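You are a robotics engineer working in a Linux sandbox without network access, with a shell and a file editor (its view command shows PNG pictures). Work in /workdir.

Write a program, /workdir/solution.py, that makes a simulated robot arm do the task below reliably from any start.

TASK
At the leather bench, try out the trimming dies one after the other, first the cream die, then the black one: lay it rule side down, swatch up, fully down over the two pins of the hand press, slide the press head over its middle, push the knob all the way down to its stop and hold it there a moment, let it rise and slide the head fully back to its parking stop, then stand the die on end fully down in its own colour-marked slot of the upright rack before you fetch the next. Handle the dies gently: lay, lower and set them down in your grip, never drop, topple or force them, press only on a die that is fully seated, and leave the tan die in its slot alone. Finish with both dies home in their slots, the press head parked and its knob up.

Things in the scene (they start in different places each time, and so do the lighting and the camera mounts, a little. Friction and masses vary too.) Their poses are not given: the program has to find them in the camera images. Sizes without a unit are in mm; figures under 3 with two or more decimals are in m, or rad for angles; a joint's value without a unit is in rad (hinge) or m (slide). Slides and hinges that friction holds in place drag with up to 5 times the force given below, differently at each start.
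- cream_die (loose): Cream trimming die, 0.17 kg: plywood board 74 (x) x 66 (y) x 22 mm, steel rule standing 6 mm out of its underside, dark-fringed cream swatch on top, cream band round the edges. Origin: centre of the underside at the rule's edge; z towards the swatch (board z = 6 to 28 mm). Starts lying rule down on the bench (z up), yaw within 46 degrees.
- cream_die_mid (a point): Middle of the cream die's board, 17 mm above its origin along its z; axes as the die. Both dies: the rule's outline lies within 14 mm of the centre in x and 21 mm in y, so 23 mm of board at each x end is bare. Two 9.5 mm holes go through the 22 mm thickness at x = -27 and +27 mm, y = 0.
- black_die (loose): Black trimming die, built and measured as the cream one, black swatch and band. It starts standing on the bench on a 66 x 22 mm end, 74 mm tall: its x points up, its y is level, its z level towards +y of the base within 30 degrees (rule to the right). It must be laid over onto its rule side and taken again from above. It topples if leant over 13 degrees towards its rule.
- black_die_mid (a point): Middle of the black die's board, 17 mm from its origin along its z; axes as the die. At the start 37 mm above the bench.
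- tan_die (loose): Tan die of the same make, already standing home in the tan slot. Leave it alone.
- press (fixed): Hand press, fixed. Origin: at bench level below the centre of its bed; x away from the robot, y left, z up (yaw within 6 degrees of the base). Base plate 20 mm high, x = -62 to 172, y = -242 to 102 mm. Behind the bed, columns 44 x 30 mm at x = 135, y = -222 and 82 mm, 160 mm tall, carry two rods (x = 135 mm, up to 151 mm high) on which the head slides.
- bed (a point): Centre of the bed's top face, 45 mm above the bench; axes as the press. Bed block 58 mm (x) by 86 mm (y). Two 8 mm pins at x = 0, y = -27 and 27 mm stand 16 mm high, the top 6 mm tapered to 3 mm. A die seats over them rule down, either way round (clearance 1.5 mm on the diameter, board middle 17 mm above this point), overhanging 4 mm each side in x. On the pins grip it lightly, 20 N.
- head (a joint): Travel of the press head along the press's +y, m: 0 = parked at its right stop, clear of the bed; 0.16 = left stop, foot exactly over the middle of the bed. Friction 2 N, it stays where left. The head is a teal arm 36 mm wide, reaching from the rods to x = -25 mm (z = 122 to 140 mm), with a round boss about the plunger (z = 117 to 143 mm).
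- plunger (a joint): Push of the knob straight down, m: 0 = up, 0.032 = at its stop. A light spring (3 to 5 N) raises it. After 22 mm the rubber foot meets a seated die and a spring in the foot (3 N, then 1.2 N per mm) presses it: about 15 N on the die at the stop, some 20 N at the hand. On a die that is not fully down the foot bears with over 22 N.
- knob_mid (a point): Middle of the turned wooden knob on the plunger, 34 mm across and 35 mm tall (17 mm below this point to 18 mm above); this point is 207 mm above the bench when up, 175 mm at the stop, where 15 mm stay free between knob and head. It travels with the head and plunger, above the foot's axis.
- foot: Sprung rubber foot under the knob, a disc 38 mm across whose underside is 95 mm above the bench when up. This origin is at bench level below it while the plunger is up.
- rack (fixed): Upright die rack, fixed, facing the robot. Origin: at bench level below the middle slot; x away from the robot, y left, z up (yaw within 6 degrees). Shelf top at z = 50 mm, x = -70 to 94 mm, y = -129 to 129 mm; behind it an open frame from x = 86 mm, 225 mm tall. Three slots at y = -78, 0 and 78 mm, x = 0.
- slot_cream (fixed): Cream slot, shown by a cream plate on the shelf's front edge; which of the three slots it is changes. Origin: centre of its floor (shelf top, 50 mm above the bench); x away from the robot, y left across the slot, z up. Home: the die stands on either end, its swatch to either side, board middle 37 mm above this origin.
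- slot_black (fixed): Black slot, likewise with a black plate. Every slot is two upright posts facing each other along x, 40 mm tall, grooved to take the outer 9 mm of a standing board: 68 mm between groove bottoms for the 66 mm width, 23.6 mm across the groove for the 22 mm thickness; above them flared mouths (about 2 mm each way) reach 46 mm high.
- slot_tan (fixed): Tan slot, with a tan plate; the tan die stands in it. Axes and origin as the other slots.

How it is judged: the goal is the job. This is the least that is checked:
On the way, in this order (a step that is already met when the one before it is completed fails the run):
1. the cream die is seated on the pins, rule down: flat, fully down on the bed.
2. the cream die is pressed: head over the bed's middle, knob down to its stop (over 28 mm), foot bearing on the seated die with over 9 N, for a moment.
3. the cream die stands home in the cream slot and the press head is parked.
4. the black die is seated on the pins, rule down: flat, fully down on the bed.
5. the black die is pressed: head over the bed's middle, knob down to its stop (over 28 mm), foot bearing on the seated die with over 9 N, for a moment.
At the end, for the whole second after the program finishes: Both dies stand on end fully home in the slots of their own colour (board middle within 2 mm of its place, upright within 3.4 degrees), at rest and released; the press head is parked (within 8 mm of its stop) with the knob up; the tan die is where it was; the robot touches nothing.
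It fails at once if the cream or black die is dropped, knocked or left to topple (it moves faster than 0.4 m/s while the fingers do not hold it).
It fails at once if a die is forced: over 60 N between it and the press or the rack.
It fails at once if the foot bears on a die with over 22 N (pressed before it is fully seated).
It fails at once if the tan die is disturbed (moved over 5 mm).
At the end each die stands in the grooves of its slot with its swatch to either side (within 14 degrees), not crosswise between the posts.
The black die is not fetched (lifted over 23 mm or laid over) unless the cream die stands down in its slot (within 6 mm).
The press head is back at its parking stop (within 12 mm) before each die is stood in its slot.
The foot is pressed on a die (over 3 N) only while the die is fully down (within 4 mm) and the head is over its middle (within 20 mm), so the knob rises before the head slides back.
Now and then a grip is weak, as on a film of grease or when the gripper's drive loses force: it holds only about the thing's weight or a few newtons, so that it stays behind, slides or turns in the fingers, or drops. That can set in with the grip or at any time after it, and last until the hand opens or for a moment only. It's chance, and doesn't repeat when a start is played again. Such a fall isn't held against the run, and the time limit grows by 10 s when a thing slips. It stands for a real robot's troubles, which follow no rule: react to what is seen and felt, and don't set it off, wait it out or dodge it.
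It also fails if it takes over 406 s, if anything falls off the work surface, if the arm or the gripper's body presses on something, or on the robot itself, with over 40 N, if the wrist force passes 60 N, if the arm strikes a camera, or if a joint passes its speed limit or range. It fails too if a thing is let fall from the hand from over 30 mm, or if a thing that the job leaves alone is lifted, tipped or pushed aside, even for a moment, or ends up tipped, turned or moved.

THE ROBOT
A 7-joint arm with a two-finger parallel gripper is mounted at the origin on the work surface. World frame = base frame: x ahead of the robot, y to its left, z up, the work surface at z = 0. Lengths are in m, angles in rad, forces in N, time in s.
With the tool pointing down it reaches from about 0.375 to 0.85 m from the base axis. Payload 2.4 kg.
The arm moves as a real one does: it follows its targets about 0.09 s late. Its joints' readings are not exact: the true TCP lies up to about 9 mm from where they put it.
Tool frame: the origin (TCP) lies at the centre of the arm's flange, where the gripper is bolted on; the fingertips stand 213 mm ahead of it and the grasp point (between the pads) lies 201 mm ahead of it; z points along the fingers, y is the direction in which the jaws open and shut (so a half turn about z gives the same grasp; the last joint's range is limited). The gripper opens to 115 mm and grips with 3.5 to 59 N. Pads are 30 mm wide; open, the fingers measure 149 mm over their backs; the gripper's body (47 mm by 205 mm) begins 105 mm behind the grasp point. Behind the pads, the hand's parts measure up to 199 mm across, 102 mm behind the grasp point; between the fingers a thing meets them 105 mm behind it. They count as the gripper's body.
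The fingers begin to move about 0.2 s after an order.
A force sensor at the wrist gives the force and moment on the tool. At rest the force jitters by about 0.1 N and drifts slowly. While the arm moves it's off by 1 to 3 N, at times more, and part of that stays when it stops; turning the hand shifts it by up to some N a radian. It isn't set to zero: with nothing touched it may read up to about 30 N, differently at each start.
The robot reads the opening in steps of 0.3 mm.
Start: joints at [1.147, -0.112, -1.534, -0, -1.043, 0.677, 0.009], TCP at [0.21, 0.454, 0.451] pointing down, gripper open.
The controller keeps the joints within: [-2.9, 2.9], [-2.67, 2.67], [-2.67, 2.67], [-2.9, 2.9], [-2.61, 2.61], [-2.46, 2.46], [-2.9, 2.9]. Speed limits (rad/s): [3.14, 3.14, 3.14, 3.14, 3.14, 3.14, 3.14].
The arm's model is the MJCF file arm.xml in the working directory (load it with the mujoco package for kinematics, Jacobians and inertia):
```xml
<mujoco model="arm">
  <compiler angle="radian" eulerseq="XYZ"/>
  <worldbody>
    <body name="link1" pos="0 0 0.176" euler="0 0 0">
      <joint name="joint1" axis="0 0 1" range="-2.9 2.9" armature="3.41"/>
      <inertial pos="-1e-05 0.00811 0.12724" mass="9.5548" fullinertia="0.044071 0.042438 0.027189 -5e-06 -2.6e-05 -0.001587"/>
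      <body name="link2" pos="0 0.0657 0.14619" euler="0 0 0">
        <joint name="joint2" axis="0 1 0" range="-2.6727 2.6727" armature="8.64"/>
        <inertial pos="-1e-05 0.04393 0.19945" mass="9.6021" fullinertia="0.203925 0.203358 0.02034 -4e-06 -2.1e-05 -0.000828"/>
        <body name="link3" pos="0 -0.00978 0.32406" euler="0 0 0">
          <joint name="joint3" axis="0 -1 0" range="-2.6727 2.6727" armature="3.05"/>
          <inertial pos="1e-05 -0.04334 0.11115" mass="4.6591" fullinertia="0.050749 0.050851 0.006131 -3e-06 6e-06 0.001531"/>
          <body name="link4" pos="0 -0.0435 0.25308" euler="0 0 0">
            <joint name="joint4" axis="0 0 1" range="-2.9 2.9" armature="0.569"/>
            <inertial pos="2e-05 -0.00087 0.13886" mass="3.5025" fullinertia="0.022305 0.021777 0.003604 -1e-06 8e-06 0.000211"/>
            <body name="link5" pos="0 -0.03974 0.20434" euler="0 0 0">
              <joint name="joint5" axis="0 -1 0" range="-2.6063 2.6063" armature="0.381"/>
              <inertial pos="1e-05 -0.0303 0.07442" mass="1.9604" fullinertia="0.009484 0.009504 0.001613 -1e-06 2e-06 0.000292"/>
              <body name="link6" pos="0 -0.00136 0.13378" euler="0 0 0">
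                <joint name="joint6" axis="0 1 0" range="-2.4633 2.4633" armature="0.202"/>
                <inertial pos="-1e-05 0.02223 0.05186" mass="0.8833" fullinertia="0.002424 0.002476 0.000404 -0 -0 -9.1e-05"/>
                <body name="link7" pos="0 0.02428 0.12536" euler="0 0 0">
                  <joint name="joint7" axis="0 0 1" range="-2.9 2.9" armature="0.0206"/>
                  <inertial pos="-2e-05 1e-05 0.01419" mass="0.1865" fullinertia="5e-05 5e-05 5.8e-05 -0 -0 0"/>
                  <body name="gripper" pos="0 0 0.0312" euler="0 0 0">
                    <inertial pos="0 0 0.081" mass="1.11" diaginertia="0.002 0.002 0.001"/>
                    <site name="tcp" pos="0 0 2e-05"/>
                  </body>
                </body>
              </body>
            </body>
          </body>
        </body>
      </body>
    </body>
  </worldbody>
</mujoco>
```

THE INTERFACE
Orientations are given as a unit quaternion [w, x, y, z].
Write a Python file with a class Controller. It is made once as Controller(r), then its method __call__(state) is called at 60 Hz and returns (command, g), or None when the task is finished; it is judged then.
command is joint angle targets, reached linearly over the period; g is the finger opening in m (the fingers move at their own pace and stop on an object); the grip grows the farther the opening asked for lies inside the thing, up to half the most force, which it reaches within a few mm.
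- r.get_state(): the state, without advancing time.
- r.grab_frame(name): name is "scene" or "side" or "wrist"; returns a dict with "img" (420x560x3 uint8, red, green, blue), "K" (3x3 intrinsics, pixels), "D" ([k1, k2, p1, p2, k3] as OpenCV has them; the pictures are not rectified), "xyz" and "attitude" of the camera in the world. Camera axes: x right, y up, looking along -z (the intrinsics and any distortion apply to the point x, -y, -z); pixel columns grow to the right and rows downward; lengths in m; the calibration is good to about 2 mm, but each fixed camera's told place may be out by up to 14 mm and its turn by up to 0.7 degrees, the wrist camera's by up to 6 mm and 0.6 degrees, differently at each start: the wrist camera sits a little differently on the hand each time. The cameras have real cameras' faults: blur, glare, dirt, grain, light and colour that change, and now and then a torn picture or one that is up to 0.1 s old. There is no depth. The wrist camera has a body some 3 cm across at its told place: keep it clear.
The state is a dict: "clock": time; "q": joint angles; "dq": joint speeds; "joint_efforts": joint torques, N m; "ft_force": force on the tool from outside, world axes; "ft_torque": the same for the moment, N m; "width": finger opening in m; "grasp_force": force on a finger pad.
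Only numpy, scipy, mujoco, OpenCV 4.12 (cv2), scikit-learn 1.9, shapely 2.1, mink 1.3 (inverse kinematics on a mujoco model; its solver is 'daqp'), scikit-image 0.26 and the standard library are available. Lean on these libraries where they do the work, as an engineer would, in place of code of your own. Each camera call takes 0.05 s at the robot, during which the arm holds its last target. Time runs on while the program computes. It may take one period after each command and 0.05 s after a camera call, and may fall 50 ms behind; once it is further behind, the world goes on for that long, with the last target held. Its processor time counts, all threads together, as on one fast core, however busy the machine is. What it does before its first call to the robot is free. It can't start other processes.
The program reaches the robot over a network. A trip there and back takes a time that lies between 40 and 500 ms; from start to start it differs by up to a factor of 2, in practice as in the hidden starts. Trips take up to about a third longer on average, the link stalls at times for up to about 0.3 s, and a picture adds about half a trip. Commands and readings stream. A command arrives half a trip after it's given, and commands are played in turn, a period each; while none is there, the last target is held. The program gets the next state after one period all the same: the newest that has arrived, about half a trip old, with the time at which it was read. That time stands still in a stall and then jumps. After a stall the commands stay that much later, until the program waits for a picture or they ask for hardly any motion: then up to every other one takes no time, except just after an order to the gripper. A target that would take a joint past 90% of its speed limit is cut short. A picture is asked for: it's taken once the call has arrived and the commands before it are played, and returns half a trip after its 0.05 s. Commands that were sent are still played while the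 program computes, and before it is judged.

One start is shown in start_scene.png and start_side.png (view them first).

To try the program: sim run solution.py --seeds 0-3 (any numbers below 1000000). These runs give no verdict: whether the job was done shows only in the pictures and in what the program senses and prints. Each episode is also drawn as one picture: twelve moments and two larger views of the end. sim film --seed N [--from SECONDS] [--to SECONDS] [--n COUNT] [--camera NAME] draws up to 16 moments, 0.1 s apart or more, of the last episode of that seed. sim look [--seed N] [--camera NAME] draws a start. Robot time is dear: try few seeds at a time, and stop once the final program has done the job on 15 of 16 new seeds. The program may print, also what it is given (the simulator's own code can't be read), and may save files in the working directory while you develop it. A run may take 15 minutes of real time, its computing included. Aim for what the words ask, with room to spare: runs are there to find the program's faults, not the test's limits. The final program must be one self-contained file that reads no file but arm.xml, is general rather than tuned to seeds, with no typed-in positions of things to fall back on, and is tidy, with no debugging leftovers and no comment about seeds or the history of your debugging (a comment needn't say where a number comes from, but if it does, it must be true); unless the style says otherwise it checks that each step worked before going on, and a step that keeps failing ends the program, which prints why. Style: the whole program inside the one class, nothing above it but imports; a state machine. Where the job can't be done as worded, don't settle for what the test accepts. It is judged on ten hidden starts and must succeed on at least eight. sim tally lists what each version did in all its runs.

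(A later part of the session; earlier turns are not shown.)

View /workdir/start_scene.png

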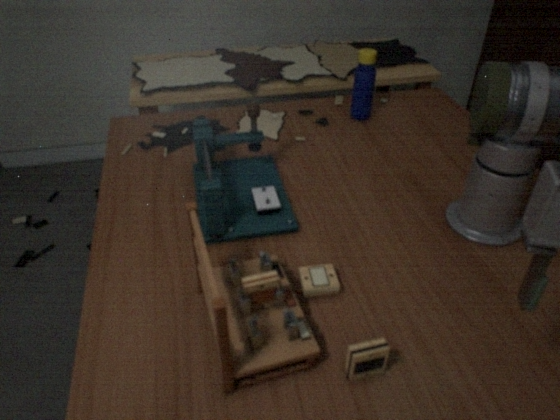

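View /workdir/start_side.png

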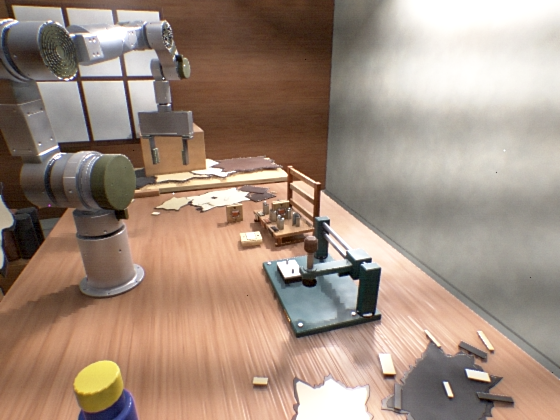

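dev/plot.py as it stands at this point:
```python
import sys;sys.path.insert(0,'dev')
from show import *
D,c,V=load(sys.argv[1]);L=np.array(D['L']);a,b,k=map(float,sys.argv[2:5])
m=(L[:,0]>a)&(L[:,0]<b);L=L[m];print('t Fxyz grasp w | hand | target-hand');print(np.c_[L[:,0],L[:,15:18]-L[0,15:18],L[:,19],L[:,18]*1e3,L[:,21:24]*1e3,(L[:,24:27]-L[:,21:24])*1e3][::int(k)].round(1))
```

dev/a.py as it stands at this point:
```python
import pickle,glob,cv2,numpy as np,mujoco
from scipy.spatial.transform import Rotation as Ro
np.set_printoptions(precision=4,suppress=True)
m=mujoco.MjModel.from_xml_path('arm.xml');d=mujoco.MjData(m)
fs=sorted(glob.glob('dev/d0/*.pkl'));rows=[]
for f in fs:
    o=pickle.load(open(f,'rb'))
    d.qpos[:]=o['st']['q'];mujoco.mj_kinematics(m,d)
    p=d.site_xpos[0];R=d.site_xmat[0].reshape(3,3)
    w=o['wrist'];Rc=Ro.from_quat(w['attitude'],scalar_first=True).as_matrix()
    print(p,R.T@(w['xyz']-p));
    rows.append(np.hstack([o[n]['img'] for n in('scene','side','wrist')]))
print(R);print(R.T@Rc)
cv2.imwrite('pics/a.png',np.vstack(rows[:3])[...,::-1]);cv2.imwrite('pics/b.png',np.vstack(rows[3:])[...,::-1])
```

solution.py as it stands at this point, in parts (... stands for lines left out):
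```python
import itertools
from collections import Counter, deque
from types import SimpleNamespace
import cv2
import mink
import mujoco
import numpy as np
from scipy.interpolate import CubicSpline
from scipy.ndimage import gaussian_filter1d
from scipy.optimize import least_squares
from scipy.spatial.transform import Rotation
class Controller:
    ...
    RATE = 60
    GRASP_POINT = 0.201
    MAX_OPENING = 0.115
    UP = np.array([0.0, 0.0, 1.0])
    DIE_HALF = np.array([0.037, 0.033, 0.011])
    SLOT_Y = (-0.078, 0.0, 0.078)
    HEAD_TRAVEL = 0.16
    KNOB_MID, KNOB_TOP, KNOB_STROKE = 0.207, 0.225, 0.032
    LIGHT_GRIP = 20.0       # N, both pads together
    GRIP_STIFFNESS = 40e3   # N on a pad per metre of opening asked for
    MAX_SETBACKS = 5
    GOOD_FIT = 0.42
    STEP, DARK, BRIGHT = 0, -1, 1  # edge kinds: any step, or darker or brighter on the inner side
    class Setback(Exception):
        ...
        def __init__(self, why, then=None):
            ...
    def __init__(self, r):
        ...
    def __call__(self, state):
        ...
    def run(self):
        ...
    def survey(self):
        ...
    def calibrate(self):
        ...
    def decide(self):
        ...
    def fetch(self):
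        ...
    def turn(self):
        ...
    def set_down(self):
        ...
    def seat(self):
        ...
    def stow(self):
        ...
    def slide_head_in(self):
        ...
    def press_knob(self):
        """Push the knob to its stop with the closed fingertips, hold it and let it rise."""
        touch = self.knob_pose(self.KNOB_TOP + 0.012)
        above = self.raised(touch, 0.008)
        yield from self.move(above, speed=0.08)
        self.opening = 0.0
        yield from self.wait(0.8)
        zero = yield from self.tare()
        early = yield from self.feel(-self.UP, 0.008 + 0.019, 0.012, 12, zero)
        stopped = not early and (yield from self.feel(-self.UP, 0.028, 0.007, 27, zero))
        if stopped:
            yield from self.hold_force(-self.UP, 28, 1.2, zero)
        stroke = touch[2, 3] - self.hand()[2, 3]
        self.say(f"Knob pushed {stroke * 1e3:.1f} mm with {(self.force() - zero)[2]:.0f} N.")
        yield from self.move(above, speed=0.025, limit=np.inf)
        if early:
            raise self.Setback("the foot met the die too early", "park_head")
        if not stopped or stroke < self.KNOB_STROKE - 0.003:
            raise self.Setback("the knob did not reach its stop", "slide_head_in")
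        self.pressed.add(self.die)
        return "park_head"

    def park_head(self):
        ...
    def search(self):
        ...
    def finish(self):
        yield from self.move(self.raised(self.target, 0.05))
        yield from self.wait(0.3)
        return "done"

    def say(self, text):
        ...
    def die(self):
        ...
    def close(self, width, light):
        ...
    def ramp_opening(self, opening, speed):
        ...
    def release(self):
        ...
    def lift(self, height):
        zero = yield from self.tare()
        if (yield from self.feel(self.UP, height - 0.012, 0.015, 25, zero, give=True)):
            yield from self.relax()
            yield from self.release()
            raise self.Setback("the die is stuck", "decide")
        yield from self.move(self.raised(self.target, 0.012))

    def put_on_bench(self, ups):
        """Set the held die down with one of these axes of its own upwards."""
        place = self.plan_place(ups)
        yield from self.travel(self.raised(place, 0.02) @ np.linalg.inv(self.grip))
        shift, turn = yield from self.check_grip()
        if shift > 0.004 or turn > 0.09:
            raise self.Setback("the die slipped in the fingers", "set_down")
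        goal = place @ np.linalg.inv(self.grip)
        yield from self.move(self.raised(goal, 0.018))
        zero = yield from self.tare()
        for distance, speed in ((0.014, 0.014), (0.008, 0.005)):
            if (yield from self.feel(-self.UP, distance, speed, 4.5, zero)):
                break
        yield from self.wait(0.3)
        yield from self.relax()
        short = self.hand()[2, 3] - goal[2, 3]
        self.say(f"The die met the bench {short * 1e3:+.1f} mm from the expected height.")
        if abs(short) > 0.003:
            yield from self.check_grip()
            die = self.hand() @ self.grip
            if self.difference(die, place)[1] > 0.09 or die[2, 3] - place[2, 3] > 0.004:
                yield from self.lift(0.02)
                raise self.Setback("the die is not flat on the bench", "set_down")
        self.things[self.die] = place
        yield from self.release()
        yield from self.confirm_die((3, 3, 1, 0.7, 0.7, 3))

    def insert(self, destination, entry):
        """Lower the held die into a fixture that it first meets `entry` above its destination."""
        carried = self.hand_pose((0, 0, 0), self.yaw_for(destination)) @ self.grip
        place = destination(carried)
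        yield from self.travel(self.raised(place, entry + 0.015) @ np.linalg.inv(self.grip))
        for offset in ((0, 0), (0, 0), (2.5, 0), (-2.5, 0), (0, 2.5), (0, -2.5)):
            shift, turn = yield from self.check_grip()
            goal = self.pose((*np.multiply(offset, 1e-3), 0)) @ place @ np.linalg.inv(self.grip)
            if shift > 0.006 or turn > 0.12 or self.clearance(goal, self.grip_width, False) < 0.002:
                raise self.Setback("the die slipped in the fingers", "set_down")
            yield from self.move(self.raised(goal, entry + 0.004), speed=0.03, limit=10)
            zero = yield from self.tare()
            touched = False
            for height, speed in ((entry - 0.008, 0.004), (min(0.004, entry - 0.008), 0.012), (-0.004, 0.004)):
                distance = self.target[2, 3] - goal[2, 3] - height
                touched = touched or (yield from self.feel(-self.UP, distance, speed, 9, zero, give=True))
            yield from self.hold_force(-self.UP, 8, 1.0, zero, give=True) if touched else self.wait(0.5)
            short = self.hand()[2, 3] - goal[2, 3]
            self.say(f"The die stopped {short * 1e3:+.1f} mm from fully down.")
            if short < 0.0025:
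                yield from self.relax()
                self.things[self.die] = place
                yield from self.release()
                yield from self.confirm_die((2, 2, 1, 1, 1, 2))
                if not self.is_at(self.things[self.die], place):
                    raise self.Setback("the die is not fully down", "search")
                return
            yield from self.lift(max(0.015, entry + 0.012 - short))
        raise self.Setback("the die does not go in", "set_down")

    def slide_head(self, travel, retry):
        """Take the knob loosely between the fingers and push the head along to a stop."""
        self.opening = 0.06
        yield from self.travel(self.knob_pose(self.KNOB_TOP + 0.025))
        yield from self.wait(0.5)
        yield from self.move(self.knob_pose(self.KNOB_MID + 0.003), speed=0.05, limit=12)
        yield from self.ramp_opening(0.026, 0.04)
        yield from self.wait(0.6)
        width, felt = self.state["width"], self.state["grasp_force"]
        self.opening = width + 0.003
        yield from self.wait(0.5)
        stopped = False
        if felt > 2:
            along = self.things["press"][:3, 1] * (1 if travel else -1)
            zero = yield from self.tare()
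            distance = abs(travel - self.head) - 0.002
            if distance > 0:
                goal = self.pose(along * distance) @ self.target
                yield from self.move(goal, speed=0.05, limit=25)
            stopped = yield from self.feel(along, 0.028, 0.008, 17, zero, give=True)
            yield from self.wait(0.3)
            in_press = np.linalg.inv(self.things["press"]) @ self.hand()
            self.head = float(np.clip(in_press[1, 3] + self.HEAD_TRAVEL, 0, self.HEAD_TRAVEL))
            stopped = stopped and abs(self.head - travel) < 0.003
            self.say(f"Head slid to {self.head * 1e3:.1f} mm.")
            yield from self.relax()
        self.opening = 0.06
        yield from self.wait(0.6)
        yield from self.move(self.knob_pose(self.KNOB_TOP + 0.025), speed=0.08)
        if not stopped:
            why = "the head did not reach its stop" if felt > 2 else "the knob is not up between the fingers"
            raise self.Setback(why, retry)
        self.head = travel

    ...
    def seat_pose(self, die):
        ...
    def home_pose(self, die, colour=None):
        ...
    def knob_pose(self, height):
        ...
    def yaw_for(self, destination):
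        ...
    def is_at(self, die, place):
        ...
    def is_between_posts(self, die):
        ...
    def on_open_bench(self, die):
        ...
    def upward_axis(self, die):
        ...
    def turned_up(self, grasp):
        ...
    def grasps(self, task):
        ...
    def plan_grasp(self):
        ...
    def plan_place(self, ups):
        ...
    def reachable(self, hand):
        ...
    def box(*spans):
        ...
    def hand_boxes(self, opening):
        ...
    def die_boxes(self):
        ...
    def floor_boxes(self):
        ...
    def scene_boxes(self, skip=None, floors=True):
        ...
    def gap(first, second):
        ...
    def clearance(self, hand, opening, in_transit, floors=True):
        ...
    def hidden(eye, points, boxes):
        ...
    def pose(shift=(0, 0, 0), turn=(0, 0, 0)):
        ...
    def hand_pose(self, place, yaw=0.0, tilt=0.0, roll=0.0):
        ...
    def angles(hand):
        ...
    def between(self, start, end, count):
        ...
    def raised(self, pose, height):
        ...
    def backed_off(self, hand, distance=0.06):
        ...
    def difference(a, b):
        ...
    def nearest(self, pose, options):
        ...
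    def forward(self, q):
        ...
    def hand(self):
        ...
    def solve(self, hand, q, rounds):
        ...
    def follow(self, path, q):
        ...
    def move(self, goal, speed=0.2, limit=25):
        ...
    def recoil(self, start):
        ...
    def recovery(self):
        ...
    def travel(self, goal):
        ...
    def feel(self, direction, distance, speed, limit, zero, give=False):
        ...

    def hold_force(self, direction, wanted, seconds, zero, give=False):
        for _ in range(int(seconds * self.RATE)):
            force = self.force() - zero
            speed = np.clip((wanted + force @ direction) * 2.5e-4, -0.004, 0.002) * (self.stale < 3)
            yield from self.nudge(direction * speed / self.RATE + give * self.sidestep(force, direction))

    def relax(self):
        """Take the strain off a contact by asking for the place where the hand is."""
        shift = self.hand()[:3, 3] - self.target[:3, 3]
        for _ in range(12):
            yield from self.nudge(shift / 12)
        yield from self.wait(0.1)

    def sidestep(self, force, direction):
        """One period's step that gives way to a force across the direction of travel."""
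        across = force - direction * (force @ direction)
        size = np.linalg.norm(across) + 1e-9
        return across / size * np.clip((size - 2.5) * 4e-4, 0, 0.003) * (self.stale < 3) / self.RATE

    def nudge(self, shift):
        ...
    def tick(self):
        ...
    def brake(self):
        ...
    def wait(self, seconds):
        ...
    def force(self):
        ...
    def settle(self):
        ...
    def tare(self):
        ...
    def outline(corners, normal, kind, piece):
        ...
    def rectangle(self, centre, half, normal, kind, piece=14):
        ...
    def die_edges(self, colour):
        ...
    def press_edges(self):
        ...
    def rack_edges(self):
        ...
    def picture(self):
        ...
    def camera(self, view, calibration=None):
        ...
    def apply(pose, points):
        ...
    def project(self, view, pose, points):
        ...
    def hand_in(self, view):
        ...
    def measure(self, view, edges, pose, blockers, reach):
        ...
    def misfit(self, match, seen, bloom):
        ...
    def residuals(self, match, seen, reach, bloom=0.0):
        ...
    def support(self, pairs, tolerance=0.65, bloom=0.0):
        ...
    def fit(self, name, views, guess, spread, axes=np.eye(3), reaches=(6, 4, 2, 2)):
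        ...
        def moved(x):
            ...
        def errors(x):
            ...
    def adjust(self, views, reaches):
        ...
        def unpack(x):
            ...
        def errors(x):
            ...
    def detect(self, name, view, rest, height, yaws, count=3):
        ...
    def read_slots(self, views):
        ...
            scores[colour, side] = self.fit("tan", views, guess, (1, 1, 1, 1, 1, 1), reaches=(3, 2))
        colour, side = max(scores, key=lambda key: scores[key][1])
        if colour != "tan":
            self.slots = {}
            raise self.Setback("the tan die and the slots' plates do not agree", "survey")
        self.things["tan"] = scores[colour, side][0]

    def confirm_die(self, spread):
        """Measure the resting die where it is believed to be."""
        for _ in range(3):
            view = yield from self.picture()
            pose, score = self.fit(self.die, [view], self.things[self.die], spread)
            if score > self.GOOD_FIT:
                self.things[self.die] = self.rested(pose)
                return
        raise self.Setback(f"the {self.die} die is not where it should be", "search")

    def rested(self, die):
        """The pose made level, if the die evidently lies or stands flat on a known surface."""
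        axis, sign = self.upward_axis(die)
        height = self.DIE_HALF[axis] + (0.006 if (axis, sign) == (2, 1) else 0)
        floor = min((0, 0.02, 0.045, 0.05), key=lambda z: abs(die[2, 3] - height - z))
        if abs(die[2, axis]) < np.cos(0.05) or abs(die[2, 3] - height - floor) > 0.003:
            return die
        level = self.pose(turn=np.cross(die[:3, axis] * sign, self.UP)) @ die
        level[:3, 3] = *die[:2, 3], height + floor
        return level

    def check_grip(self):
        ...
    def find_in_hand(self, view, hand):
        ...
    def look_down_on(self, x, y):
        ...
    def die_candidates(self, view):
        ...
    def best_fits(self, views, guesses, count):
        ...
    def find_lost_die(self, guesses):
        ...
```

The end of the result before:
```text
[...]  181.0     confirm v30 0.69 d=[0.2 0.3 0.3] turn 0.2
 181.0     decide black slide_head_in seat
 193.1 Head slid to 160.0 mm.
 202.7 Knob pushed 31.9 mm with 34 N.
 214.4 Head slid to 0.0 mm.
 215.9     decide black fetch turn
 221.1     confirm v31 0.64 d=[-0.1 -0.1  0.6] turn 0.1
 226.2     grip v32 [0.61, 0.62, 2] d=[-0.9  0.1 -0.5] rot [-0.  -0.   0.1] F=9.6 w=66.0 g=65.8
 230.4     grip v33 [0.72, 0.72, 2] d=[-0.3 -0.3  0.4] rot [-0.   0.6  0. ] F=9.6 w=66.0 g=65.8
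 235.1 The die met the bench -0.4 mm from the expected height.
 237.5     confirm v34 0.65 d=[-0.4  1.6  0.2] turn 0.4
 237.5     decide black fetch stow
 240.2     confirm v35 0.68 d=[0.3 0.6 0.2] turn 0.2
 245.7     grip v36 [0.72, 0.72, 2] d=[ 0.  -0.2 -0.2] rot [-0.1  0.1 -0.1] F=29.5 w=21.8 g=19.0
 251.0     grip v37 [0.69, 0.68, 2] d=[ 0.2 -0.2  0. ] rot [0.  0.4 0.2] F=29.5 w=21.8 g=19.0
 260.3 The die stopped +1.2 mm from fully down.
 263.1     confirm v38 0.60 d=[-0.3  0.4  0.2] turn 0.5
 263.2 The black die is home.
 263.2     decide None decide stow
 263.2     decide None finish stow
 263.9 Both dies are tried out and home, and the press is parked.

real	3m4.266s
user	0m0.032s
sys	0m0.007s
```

```bash
cd /workdir; python dev/show.py last 'range(17,39)'; python dev/plot.py last 124 134.5 20; python dev/plot.py last 104.5 109.5 12; python dev/plot.py last 72 77 15
```

View /workdir/pics/a.png

View /workdir/pics/film_13_0.png

```text
t Fxyz grasp w | hand | target-hand
[[124.    0.    0.    0.   29.5  21.8 622.1 290.8 177.    0.1   0.2  -6. ]
 [124.3   0.8   1.    0.3  29.5  21.8 624.1 292.  174.1  -1.9  -0.8  -8.1]
 [124.6  -0.2  -0.3   0.1  29.5  21.8 622.1 291.2 164.9   0.    0.    1.1]
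 [125.   -0.   -0.2  -0.3  29.5  21.8 622.  291.2 165.2   0.2   0.   -0.4]
 [125.3   0.   -0.1  -0.3  29.5  21.8 622.  291.2 164.7   0.2   0.   -1.3]
 [125.7   0.1  -0.3  -0.1  29.5  21.8 622.2 291.3 164.   -0.   -0.1  -1.8]
 [126.    0.1  -0.4  -0.   29.5  21.8 622.3 291.3 163.   -0.2  -0.1  -2.2]
 [126.3   0.1  -0.5  -0.2  29.5  21.8 622.4 291.4 162.1  -0.3  -0.2  -2.6]
 [126.7  -0.1  -0.1  -0.   29.5  21.8 622.2 291.2 159.9   0.   -0.   -1.7]
 [127.   -0.1  -0.1  -0.1  29.5  21.8 622.2 291.3 158.2  -0.1  -0.1  -1.4]
 [127.3   0.1  -0.3   0.1  29.5  21.8 622.2 291.3 156.8  -0.   -0.1  -1.3]
 [127.7  -0.1  -0.2  -0.1  29.5  21.8 622.1 291.2 155.4   0.1  -0.   -1.1]
 [128.    0.2   0.1  -0.1  29.5  21.8 622.2 291.3 154.3  -0.   -0.1  -3. ]
 [128.3   0.2   0.1  -0.2  29.5  21.8 622.2 291.2 151.7   0.   -0.   -4.4]
 [128.6   0.4  -0.1   0.1  29.5  21.8 622.2 291.3 148.    0.   -0.1  -4.5]
 [129.    0.3  -0.3  -0.1  29.5  21.8 622.2 291.3 143.8   0.   -0.1  -4.2]
 [129.3   0.4  -0.3   0.1  29.5  21.8 622.2 291.3 140.1   0.   -0.   -4.5]
 [129.6   0.2  -0.1  -0.1  29.5  21.8 622.2 291.3 136.1   0.   -0.1  -4.4]
 [130.    0.3  -0.4  -0.1  29.5  21.8 622.2 291.3 131.8   0.   -0.1  -4.1]
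 [130.3   0.   -0.2  -0.1  29.5  21.8 622.2 291.3 128.    0.   -0.1  -4.3]
 [130.7  -0.2  -0.4  -0.1  29.5  21.8 622.2 291.3 124.    0.   -0.1  -4.2]
 [131.    0.    0.1  -0.2  29.5  21.8 622.1 291.3 119.9   0.1  -0.   -1.3]
 [131.3  -0.1  -0.2  -0.1  29.5  21.8 622.2 291.3 118.7  -0.   -0.1  -1.5]
 [131.7  -0.1  -0.3   2.6  29.5  21.8 622.3 291.3 117.7  -0.1  -0.1  -1.8]
 [132.   -1.2  -0.7   9.4  29.5  21.8 622.4 291.3 117.6  -0.3  -0.1  -2.6]
 [132.4  -1.6  -0.8  11.8  29.5  21.8 622.5 291.3 117.5  -0.3  -0.1  -2.3]
 [132.7  -1.7  -1.   12.   29.5  21.8 622.5 291.3 117.5  -0.3  -0.1  -2. ]
 [133.   -1.6  -0.7  11.9  29.5  21.8 622.5 291.3 117.5  -0.3  -0.1  -1.7]
 [133.3  -1.5  -0.9  12.1  29.5  21.8 622.5 291.3 117.5   0.    0.    0. ]
 [133.7  -1.6  -0.9  12.2  29.5  21.8 622.5 291.3 117.5   0.    0.    0. ]
 [134.    0.5   0.3   1.8   0.   22.4 622.7 291.5 116.1  -0.2  -0.1   1.5]
 [134.3   0.1   0.1   1.9   0.   33.9 622.7 291.5 115.9  -0.2  -0.1   1.7]]
t Fxyz grasp w | hand | target-hand
[[ 104.5    0.     0.     0.     9.4   66.   370.2 -125.3   52.9   -0.3    0.4   -3. ]
 [ 104.7   -0.1   -0.2   -0.7    9.4   66.   370.5 -125.8   52.5   -0.6    0.9   -4.7]
 [ 104.8   -0.3   -0.     0.2    9.4   66.   370.9 -126.6   51.8   -1.     1.7   -5.8]
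 [ 105.1   -0.     0.1    0.1    9.4   66.   370.5 -125.8   47.9   -0.5    1.    -3.8]
 [ 105.3    0.1   -0.1   -0.1    9.4   66.   370.2 -125.1   45.7   -0.2    0.2   -3.7]
 [ 105.5   -0.3   -0.1   -0.1    9.4   66.   370.  -124.9   43.7   -0.     0.1   -3.7]
 [ 105.7    0.2    0.3    0.1    9.4   66.   370.  -124.9   41.5   -0.     0.    -3.2]
 [ 105.9    0.3   -0.2   -0.1    9.4   66.   370.  -124.9   39.9   -0.1    0.    -2.3]
 [ 106.1   -0.1    0.    -0.3    9.4   66.   370.  -124.8   38.2   -0.    -0.1   -1.3]
 [ 106.3    0.1    0.3   -0.2    9.4   66.   369.9 -124.9   37.6    0.1    0.1   -1.4]
 [ 106.5   -0.     0.     0.1    9.4   66.   369.9 -125.    36.7    0.     0.1   -1.3]
 [ 106.7   -0.1   -0.     0.3    9.4   66.   370.  -125.1   36.    -0.     0.2   -1.3]
 [ 106.9   -0.1   -0.1   -0.1    9.4   66.   369.9 -124.6   35.2    0.1   -0.2   -1.2]
 [ 107.1   -0.3   -0.3   -0.1    9.4   66.   370.  -124.7   34.6    0.    -0.2   -1.3]
 [ 107.2   -0.3   -0.2    1.5    9.4   66.   369.9 -124.4   34.5    0.1   -0.4   -1.8]
 [ 107.5   -0.2   -1.     5.8    9.4   66.   369.9 -124.    34.4    0.1   -0.8   -2. ]
 [ 107.7    0.1   -1.7    9.     9.5   66.   370.  -123.7   34.4    0.    -1.1   -1.9]
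 [ 107.9   -0.2   -1.4    9.4    9.5   66.   370.  -123.7   34.4    0.    -0.2   -0.3]
 [ 108.1   -0.3   -1.5    9.5    9.5   66.   370.  -123.7   34.4    0.    -0.     0. ]
 [ 108.3    0.7   -1.5   11.3    9.5   66.   369.7 -122.3   34.3    0.3   -1.4    0. ]
 [ 108.5    0.2   -1.6   11.4    9.5   66.   369.7 -122.2   34.3    0.3   -1.4    0. ]
 [ 108.7   -0.5   -0.7    1.3    0.    68.9  369.6 -123.5   32.     0.4   -0.2    2.4]
 [ 108.9   -0.1   -0.2    1.7    0.    76.8  370.1 -124.4   33.    -0.1    0.7    1.4]
 [ 109.1   -0.3    0.2    1.6    0.    81.8  370.2 -124.5   33.4   -1.5   -3.1    4.4]
 [ 109.3   -0.3    0.     1.6    0.    82.1  370.  -124.2   33.7   -6.3  -18.9   18. ]
 [ 109.4    0.4    0.2    0.2    0.    82.1  368.8 -123.4   34.9  -10.6  -37.    32.4]]
t Fxyz grasp w | hand | target-hand
[[  72.     0.     0.     0.     2.9    0.5  538.3 -172.4  215.6   -0.1    0.2   -3.2]
 [  72.3   -0.     0.3    1.8    3.9    0.5  538.3 -172.4  214.4   -0.1    0.2   -3.8]
 [  72.5   -0.6    0.3    3.5    4.7    0.5  538.3 -172.4  213.1   -0.1    0.2   -4.3]
 [  72.8   -0.8    0.4    5.4    5.6    0.5  538.3 -172.4  211.6   -0.1    0.2   -4.5]
 [  73.    -1.2    0.8    6.4    6.2    0.5  538.3 -172.4  210.5   -0.1    0.2   -5.1]
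 [  73.3   -1.9    0.9    8.3    7.2    0.5  538.3 -172.4  209.    -0.2    0.2   -5.3]
 [  73.5   -2.1    0.8   10.1    7.9    0.5  538.3 -172.4  207.8   -0.1    0.2   -5.7]
 [  73.8   -2.5    1.3   11.8    8.7    0.5  538.4 -172.4  206.5   -0.2    0.3   -6.2]
 [  74.    -3.2    1.4   14.6   10.2    0.5  538.4 -172.4  205.4   -0.2    0.3   -6.8]
 [  74.3   -4.7    1.9   21.6   13.7    0.5  538.4 -172.4  205.2   -0.2    0.3   -7.8]
 [  74.4   -5.2    1.9   24.7   15.1    0.5  538.4 -172.4  205.2   -0.2    0.3   -7.7]
 [  74.8   -6.     2.6   28.9   17.1    0.5  538.4 -172.5  205.1   -0.2    0.3   -7.2]
 [  75.    -6.1    2.5   28.7   17.1    0.5  538.4 -172.4  205.1   -0.2    0.3   -6.8]
 [  75.3   -6.3    2.4   28.8   17.1    0.5  538.4 -172.5  205.1   -0.2    0.3   -6.4]
 [  75.5   -6.1    2.6   28.8   17.1    0.5  538.4 -172.4  205.1   -0.2    0.3   -6. ]
 [  75.8   -6.1    2.4   28.5   17.1    0.5  538.4 -172.5  205.1   -0.2    0.3   -4.3]
 [  76.    -6.2    2.6   28.9   17.1    0.5  538.4 -172.5  205.1   -0.2    0.3    2. ]
 [  76.3   -5.3    2.    22.5   13.9    0.5  538.4 -172.4  205.2   -0.2    0.3   12.1]
 [  76.5   -2.3    1.2    6.6    6.4    0.5  538.4 -172.4  209.7   -0.2    0.3   19.3]
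 [  76.8   -0.3   -0.1   -4.3    1.1    0.5  538.3 -172.4  216.7   -0.2    0.2   21.9]]
```

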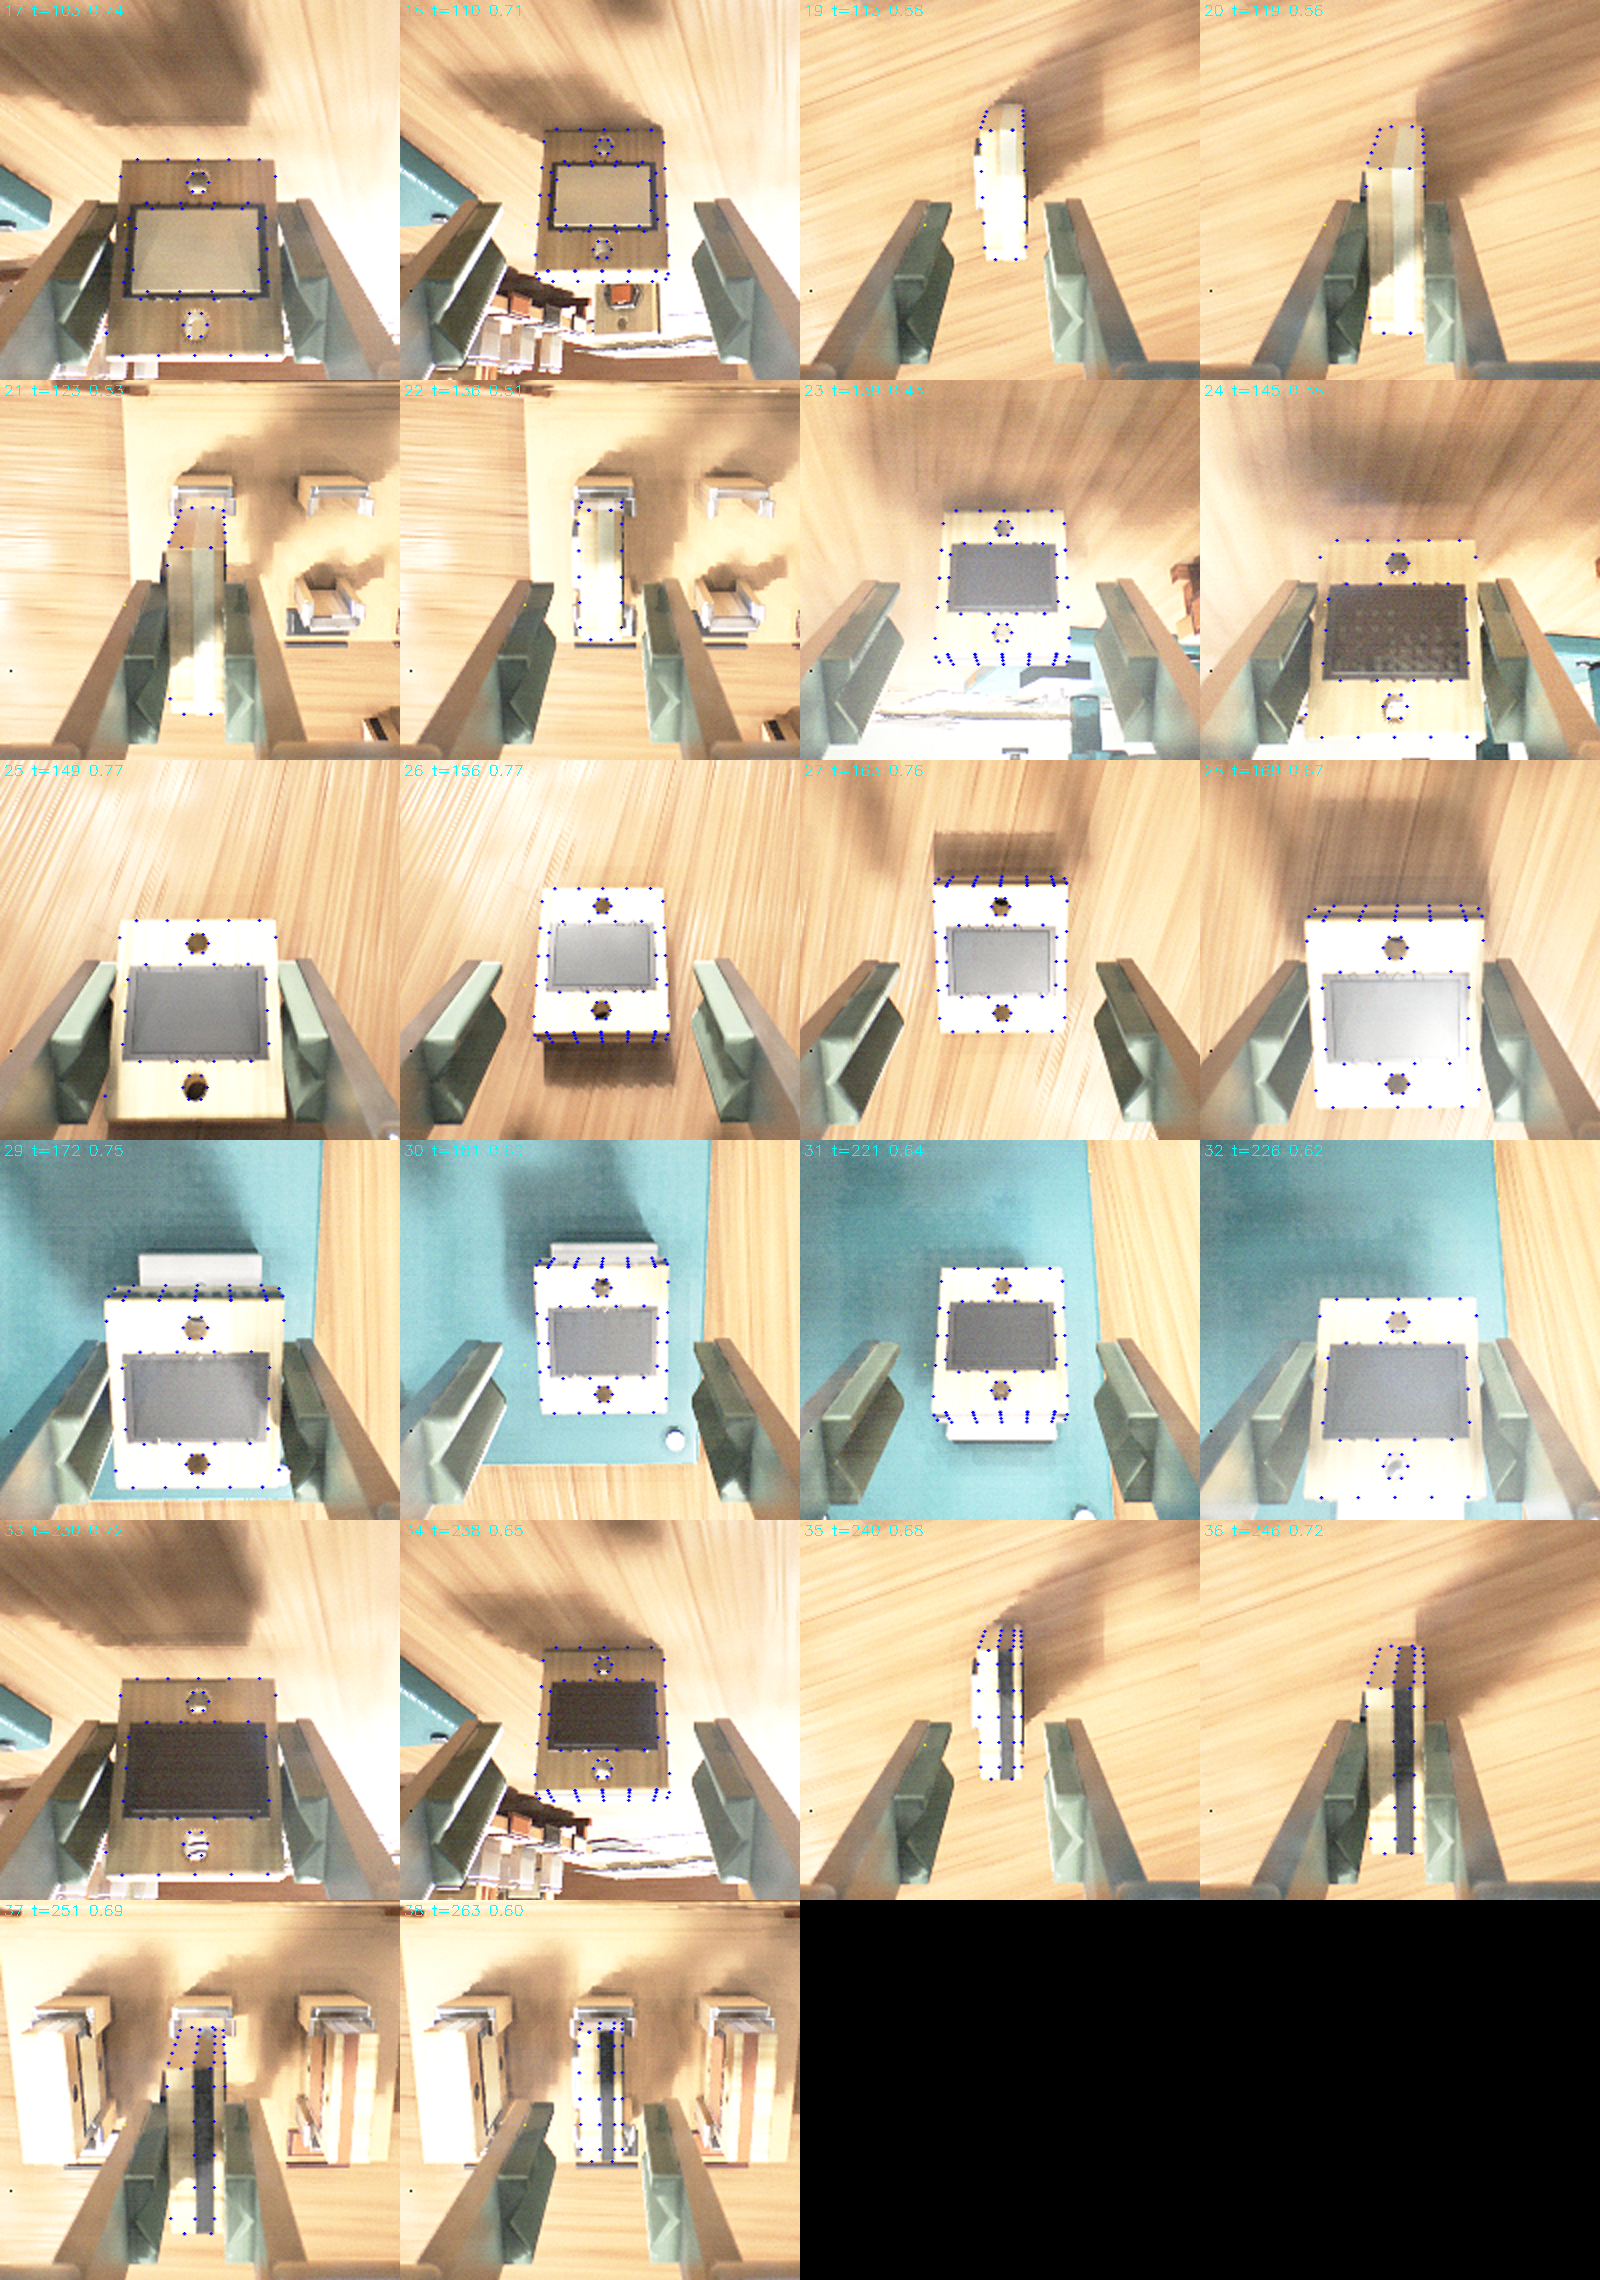

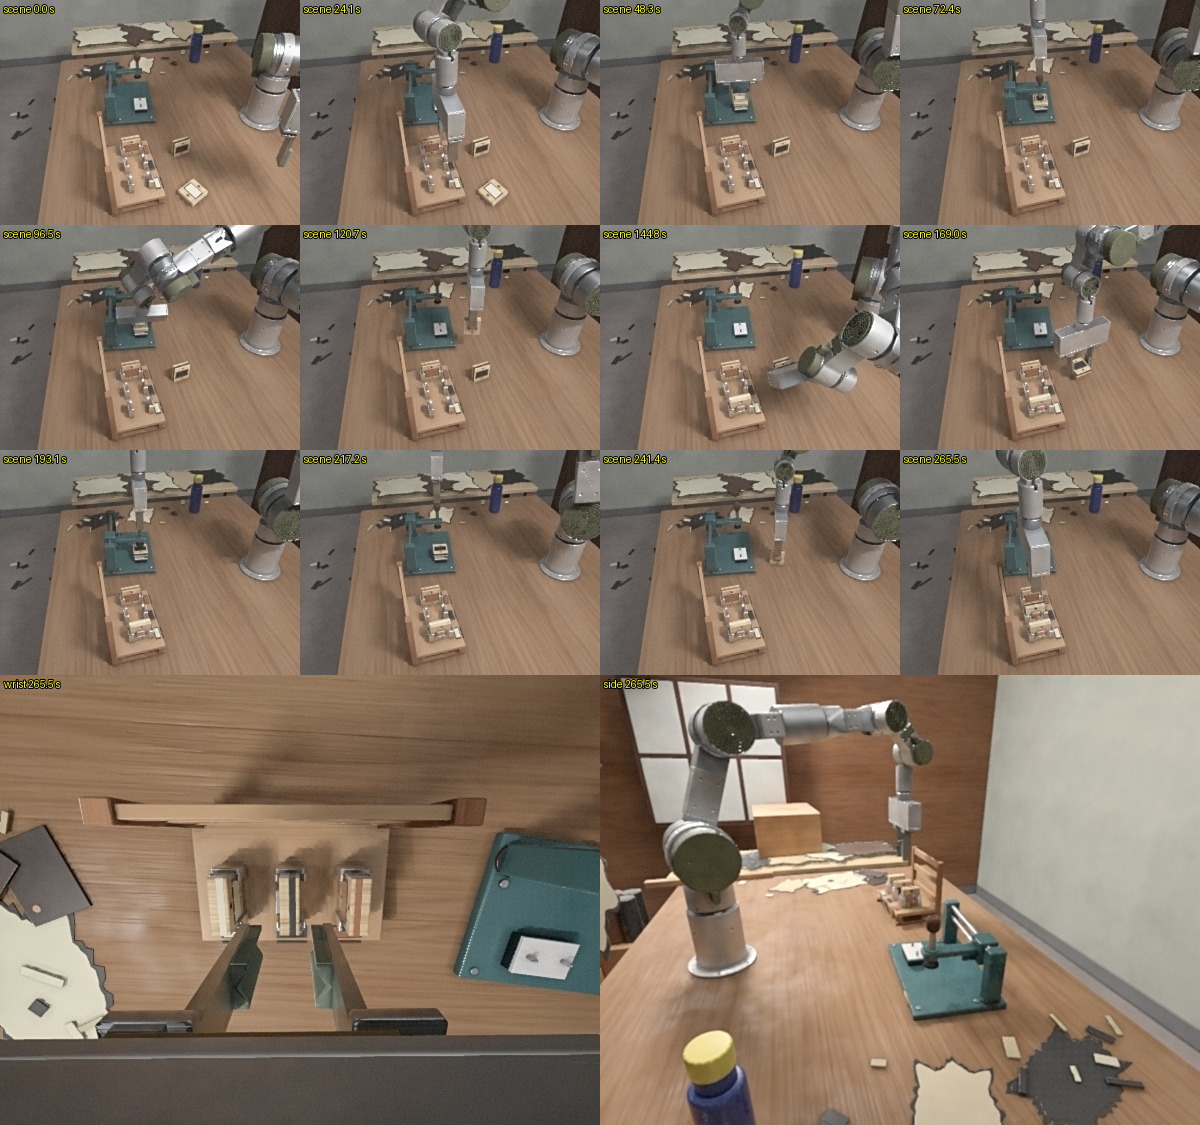

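```bash
cd /workdir; cat > dev/ed.py <<'E'
s=open('/workdir/solution.py').read()
def rep(a,b):
    global s
    assert s.count(a)>=1,a
    s=s.replace(a,b)
def block(a,b,new):
    global s
    i=s.index(a);j=s.index(b,i) if b else len(s);s=s[:i]+new+s[j:]
def save(): open('/workdir/solution.py','w').write(s)
E
cat > dev/go.sh <<'E'
cd /workdir; export OMP_NUM_THREADS=1 OPENBLAS_NUM_THREADS=1
python dev/mk.py $2; sim run dev/run.py --seeds $1 > dev/out.txt; cat dev/out.txt >> dev/all.txt
grep -v -E 'Head slid to (160.0|0.0) |is home' dev/out.txt
E
python - <<'E'
import sys;sys.path.insert(0,'dev')
from ed import *
block("    def relax(","    def sidestep(",'''    def ease_off(self, direction, zero):
        """Draw back from a contact made along `direction` until it carries only a few newtons."""
        for _ in range(2 * self.RATE):
            excess = -(self.force() - zero) @ direction - 4.5
            if excess < 0:
                break
            yield from self.nudge(-direction * np.clip(excess * 1.2e-3, 0.002, 0.015) * (self.stale < 3) / self.RATE)

''')
rep('''* 1e3:.1f} mm.")
            yield from self.relax()''','''* 1e3:.1f} mm.")
            yield from self.ease_off(along, zero + self.SLIDE_DRAG * -along)'''.replace("zero + self.SLIDE_DRAG * -along","zero"))
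rep('''            yield from self.relax()
            yield from self.release()
            raise self.Setback("the die is stuck"''','''            yield from self.ease_off(self.UP, zero)
            yield from self.release()
            raise self.Setback("the die is stuck"''')
rep('''        yield from self.wait(0.3)
        yield from self.relax()
''','''        yield from self.wait(0.35)
        yield from self.ease_off(-self.UP, zero)
''')
rep("                yield from self.relax()\n","                yield from self.ease_off(-self.UP, zero)\n")
rep("((0.014, 0.014), (0.008, 0.005))","((0.014, 0.014), (0.008, 0.004))")
rep("distance, speed, 4.5, zero)","distance, speed, 4, zero)")
rep("if short < 0.0025:","if short < min(0.004, 0.3 * entry):")
block("    def confirm_die","    def rested",'''    def confirm_die(self, spread):
        """Measure the resting die where it is believed to be, stepping back if the view is poor."""
        views = []
        for _ in range(2):
            if views:
                yield from self.move(self.backed_off(self.target, 0.025))
            views.append((yield from self.picture()))
            pose, score = self.fit(self.die, views[-1:], self.things[self.die], spread)
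            if score > self.GOOD_FIT - 0.07 * (len(views) - 1):
                self.things[self.die] = self.rested(pose)
                return
        raise self.Setback(f"the {self.die} die is not where it should be", "search")

''')
rep("self.feel(-self.UP, 0.028, 0.007, 27, zero)","self.feel(-self.UP, 0.028, 0.006, 25, zero)")
rep("self.hold_force(-self.UP, 28, 1.2, zero)","self.hold_force(-self.UP, 27, 1.2, zero)")
save()
E
time bash dev/go.sh 1-4
```

```text
seed 1: ran (284.57 s, 3.83 s of it while the program computed)
  peaks (forces smoothed over 0.04 s; joint_speed as a share of its limit): {'wrist_N': 32.1, 'joint_speed': 0.61}
  printed:
    id 473429
    [ 49.2 s] The die stopped +0.3 mm from fully down.
    [ 75.5 s] Knob pushed 31.5 mm with 31 N.
    [110.0 s] The die met the bench +0.5 mm from the expected height.
    [136.0 s] The die stopped +0.2 mm from fully down.
    [159.4 s] The die met the bench +0.6 mm from the expected height.
    [192.7 s] The die stopped +0.6 mm from fully down.
    [219.2 s] Knob pushed 31.5 mm with 32 N.
    [254.2 s] The die met the bench -0.2 mm from the expected height.
    [278.5 s] The die stopped +0.4 mm from fully down.
    [283.1 s] Both dies are tried out and home, and the press is parked.
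seed 2: ran (287.27 s, 3.82 s of it while the program computed)
  peaks (forces smoothed over 0.04 s; joint_speed as a share of its limit): {'wrist_N': 32.8, 'joint_speed': 0.59}
  printed:
    id 543427
    [ 49.0 s] The die stopped +0.1 mm from fully down.
    [ 75.3 s] Knob pushed 31.5 mm with 31 N.
    [109.8 s] The die met the bench -0.3 mm from the expected height.
    [130.9 s] The die stopped +36.7 mm from fully down.
    [143.3 s] The die stopped +2.0 mm from fully down.
    [166.1 s] The die met the bench -0.1 mm from the expected height.
    [193.7 s] The die stopped +0.8 mm from fully down.
    [220.1 s] Knob pushed 31.5 mm with 32 N.
    [255.2 s] The die met the bench -0.3 mm from the expected height.
    [281.2 s] The die stopped +0.9 mm from fully down.
    [285.6 s] Both dies are tried out and home, and the press is parked.
seed 3: ran (48.68 s, 3.31 s of it while the program computed)
  peaks (forces smoothed over 0.04 s; joint_speed as a share of its limit): {'wrist_N': 7.23, 'joint_speed': 0.59}
  printed:
    id 599340
    [ 29.6 s] fetch: no room to grip the die
    [ 35.3 s] fetch: no room to grip the die
    [ 39.3 s] fetch: no room to grip the die
    [ 43.3 s] fetch: no room to grip the die
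    [ 47.2 s] fetch: no room to grip the die
    [ 47.2 s] Giving up, as step 'fetch' does not work: no room to grip the die
seed 4: ran (276.61 s, 4.56 s of it while the program computed)
  peaks (forces smoothed over 0.04 s; joint_speed as a share of its limit): {'wrist_N': 33.03, 'joint_speed': 0.6}
  printed:
    id 471495
    [ 48.5 s] The die stopped +0.1 mm from fully down.
    [ 74.8 s] Knob pushed 31.1 mm with 33 N.
    [109.8 s] The die met the bench -0.3 mm from the expected height.
    [134.4 s] The die stopped +0.9 mm from fully down.
    [157.5 s] The die met the bench -0.0 mm from the expected height.
    [184.2 s] The die stopped +1.2 mm from fully down.
    [210.6 s] Knob pushed 31.1 mm with 31 N.
    [245.4 s] The die met the bench -0.5 mm from the expected height.
    [270.6 s] The die stopped +2.7 mm from fully down.
    [275.1 s] Both dies are tried out and home, and the press is parked.
seed 1 drawn, picture: /workdir/pics/film_17_1.png
seed 2 drawn, picture: /workdir/pics/film_17_2.png
seed 3 drawn, picture: /workdir/pics/film_17_3.png
seed 4 drawn, picture: /workdir/pics/film_17_4.png
4 run

real	3m14.860s
user	0m0.039s
sys	0m0.027s
```

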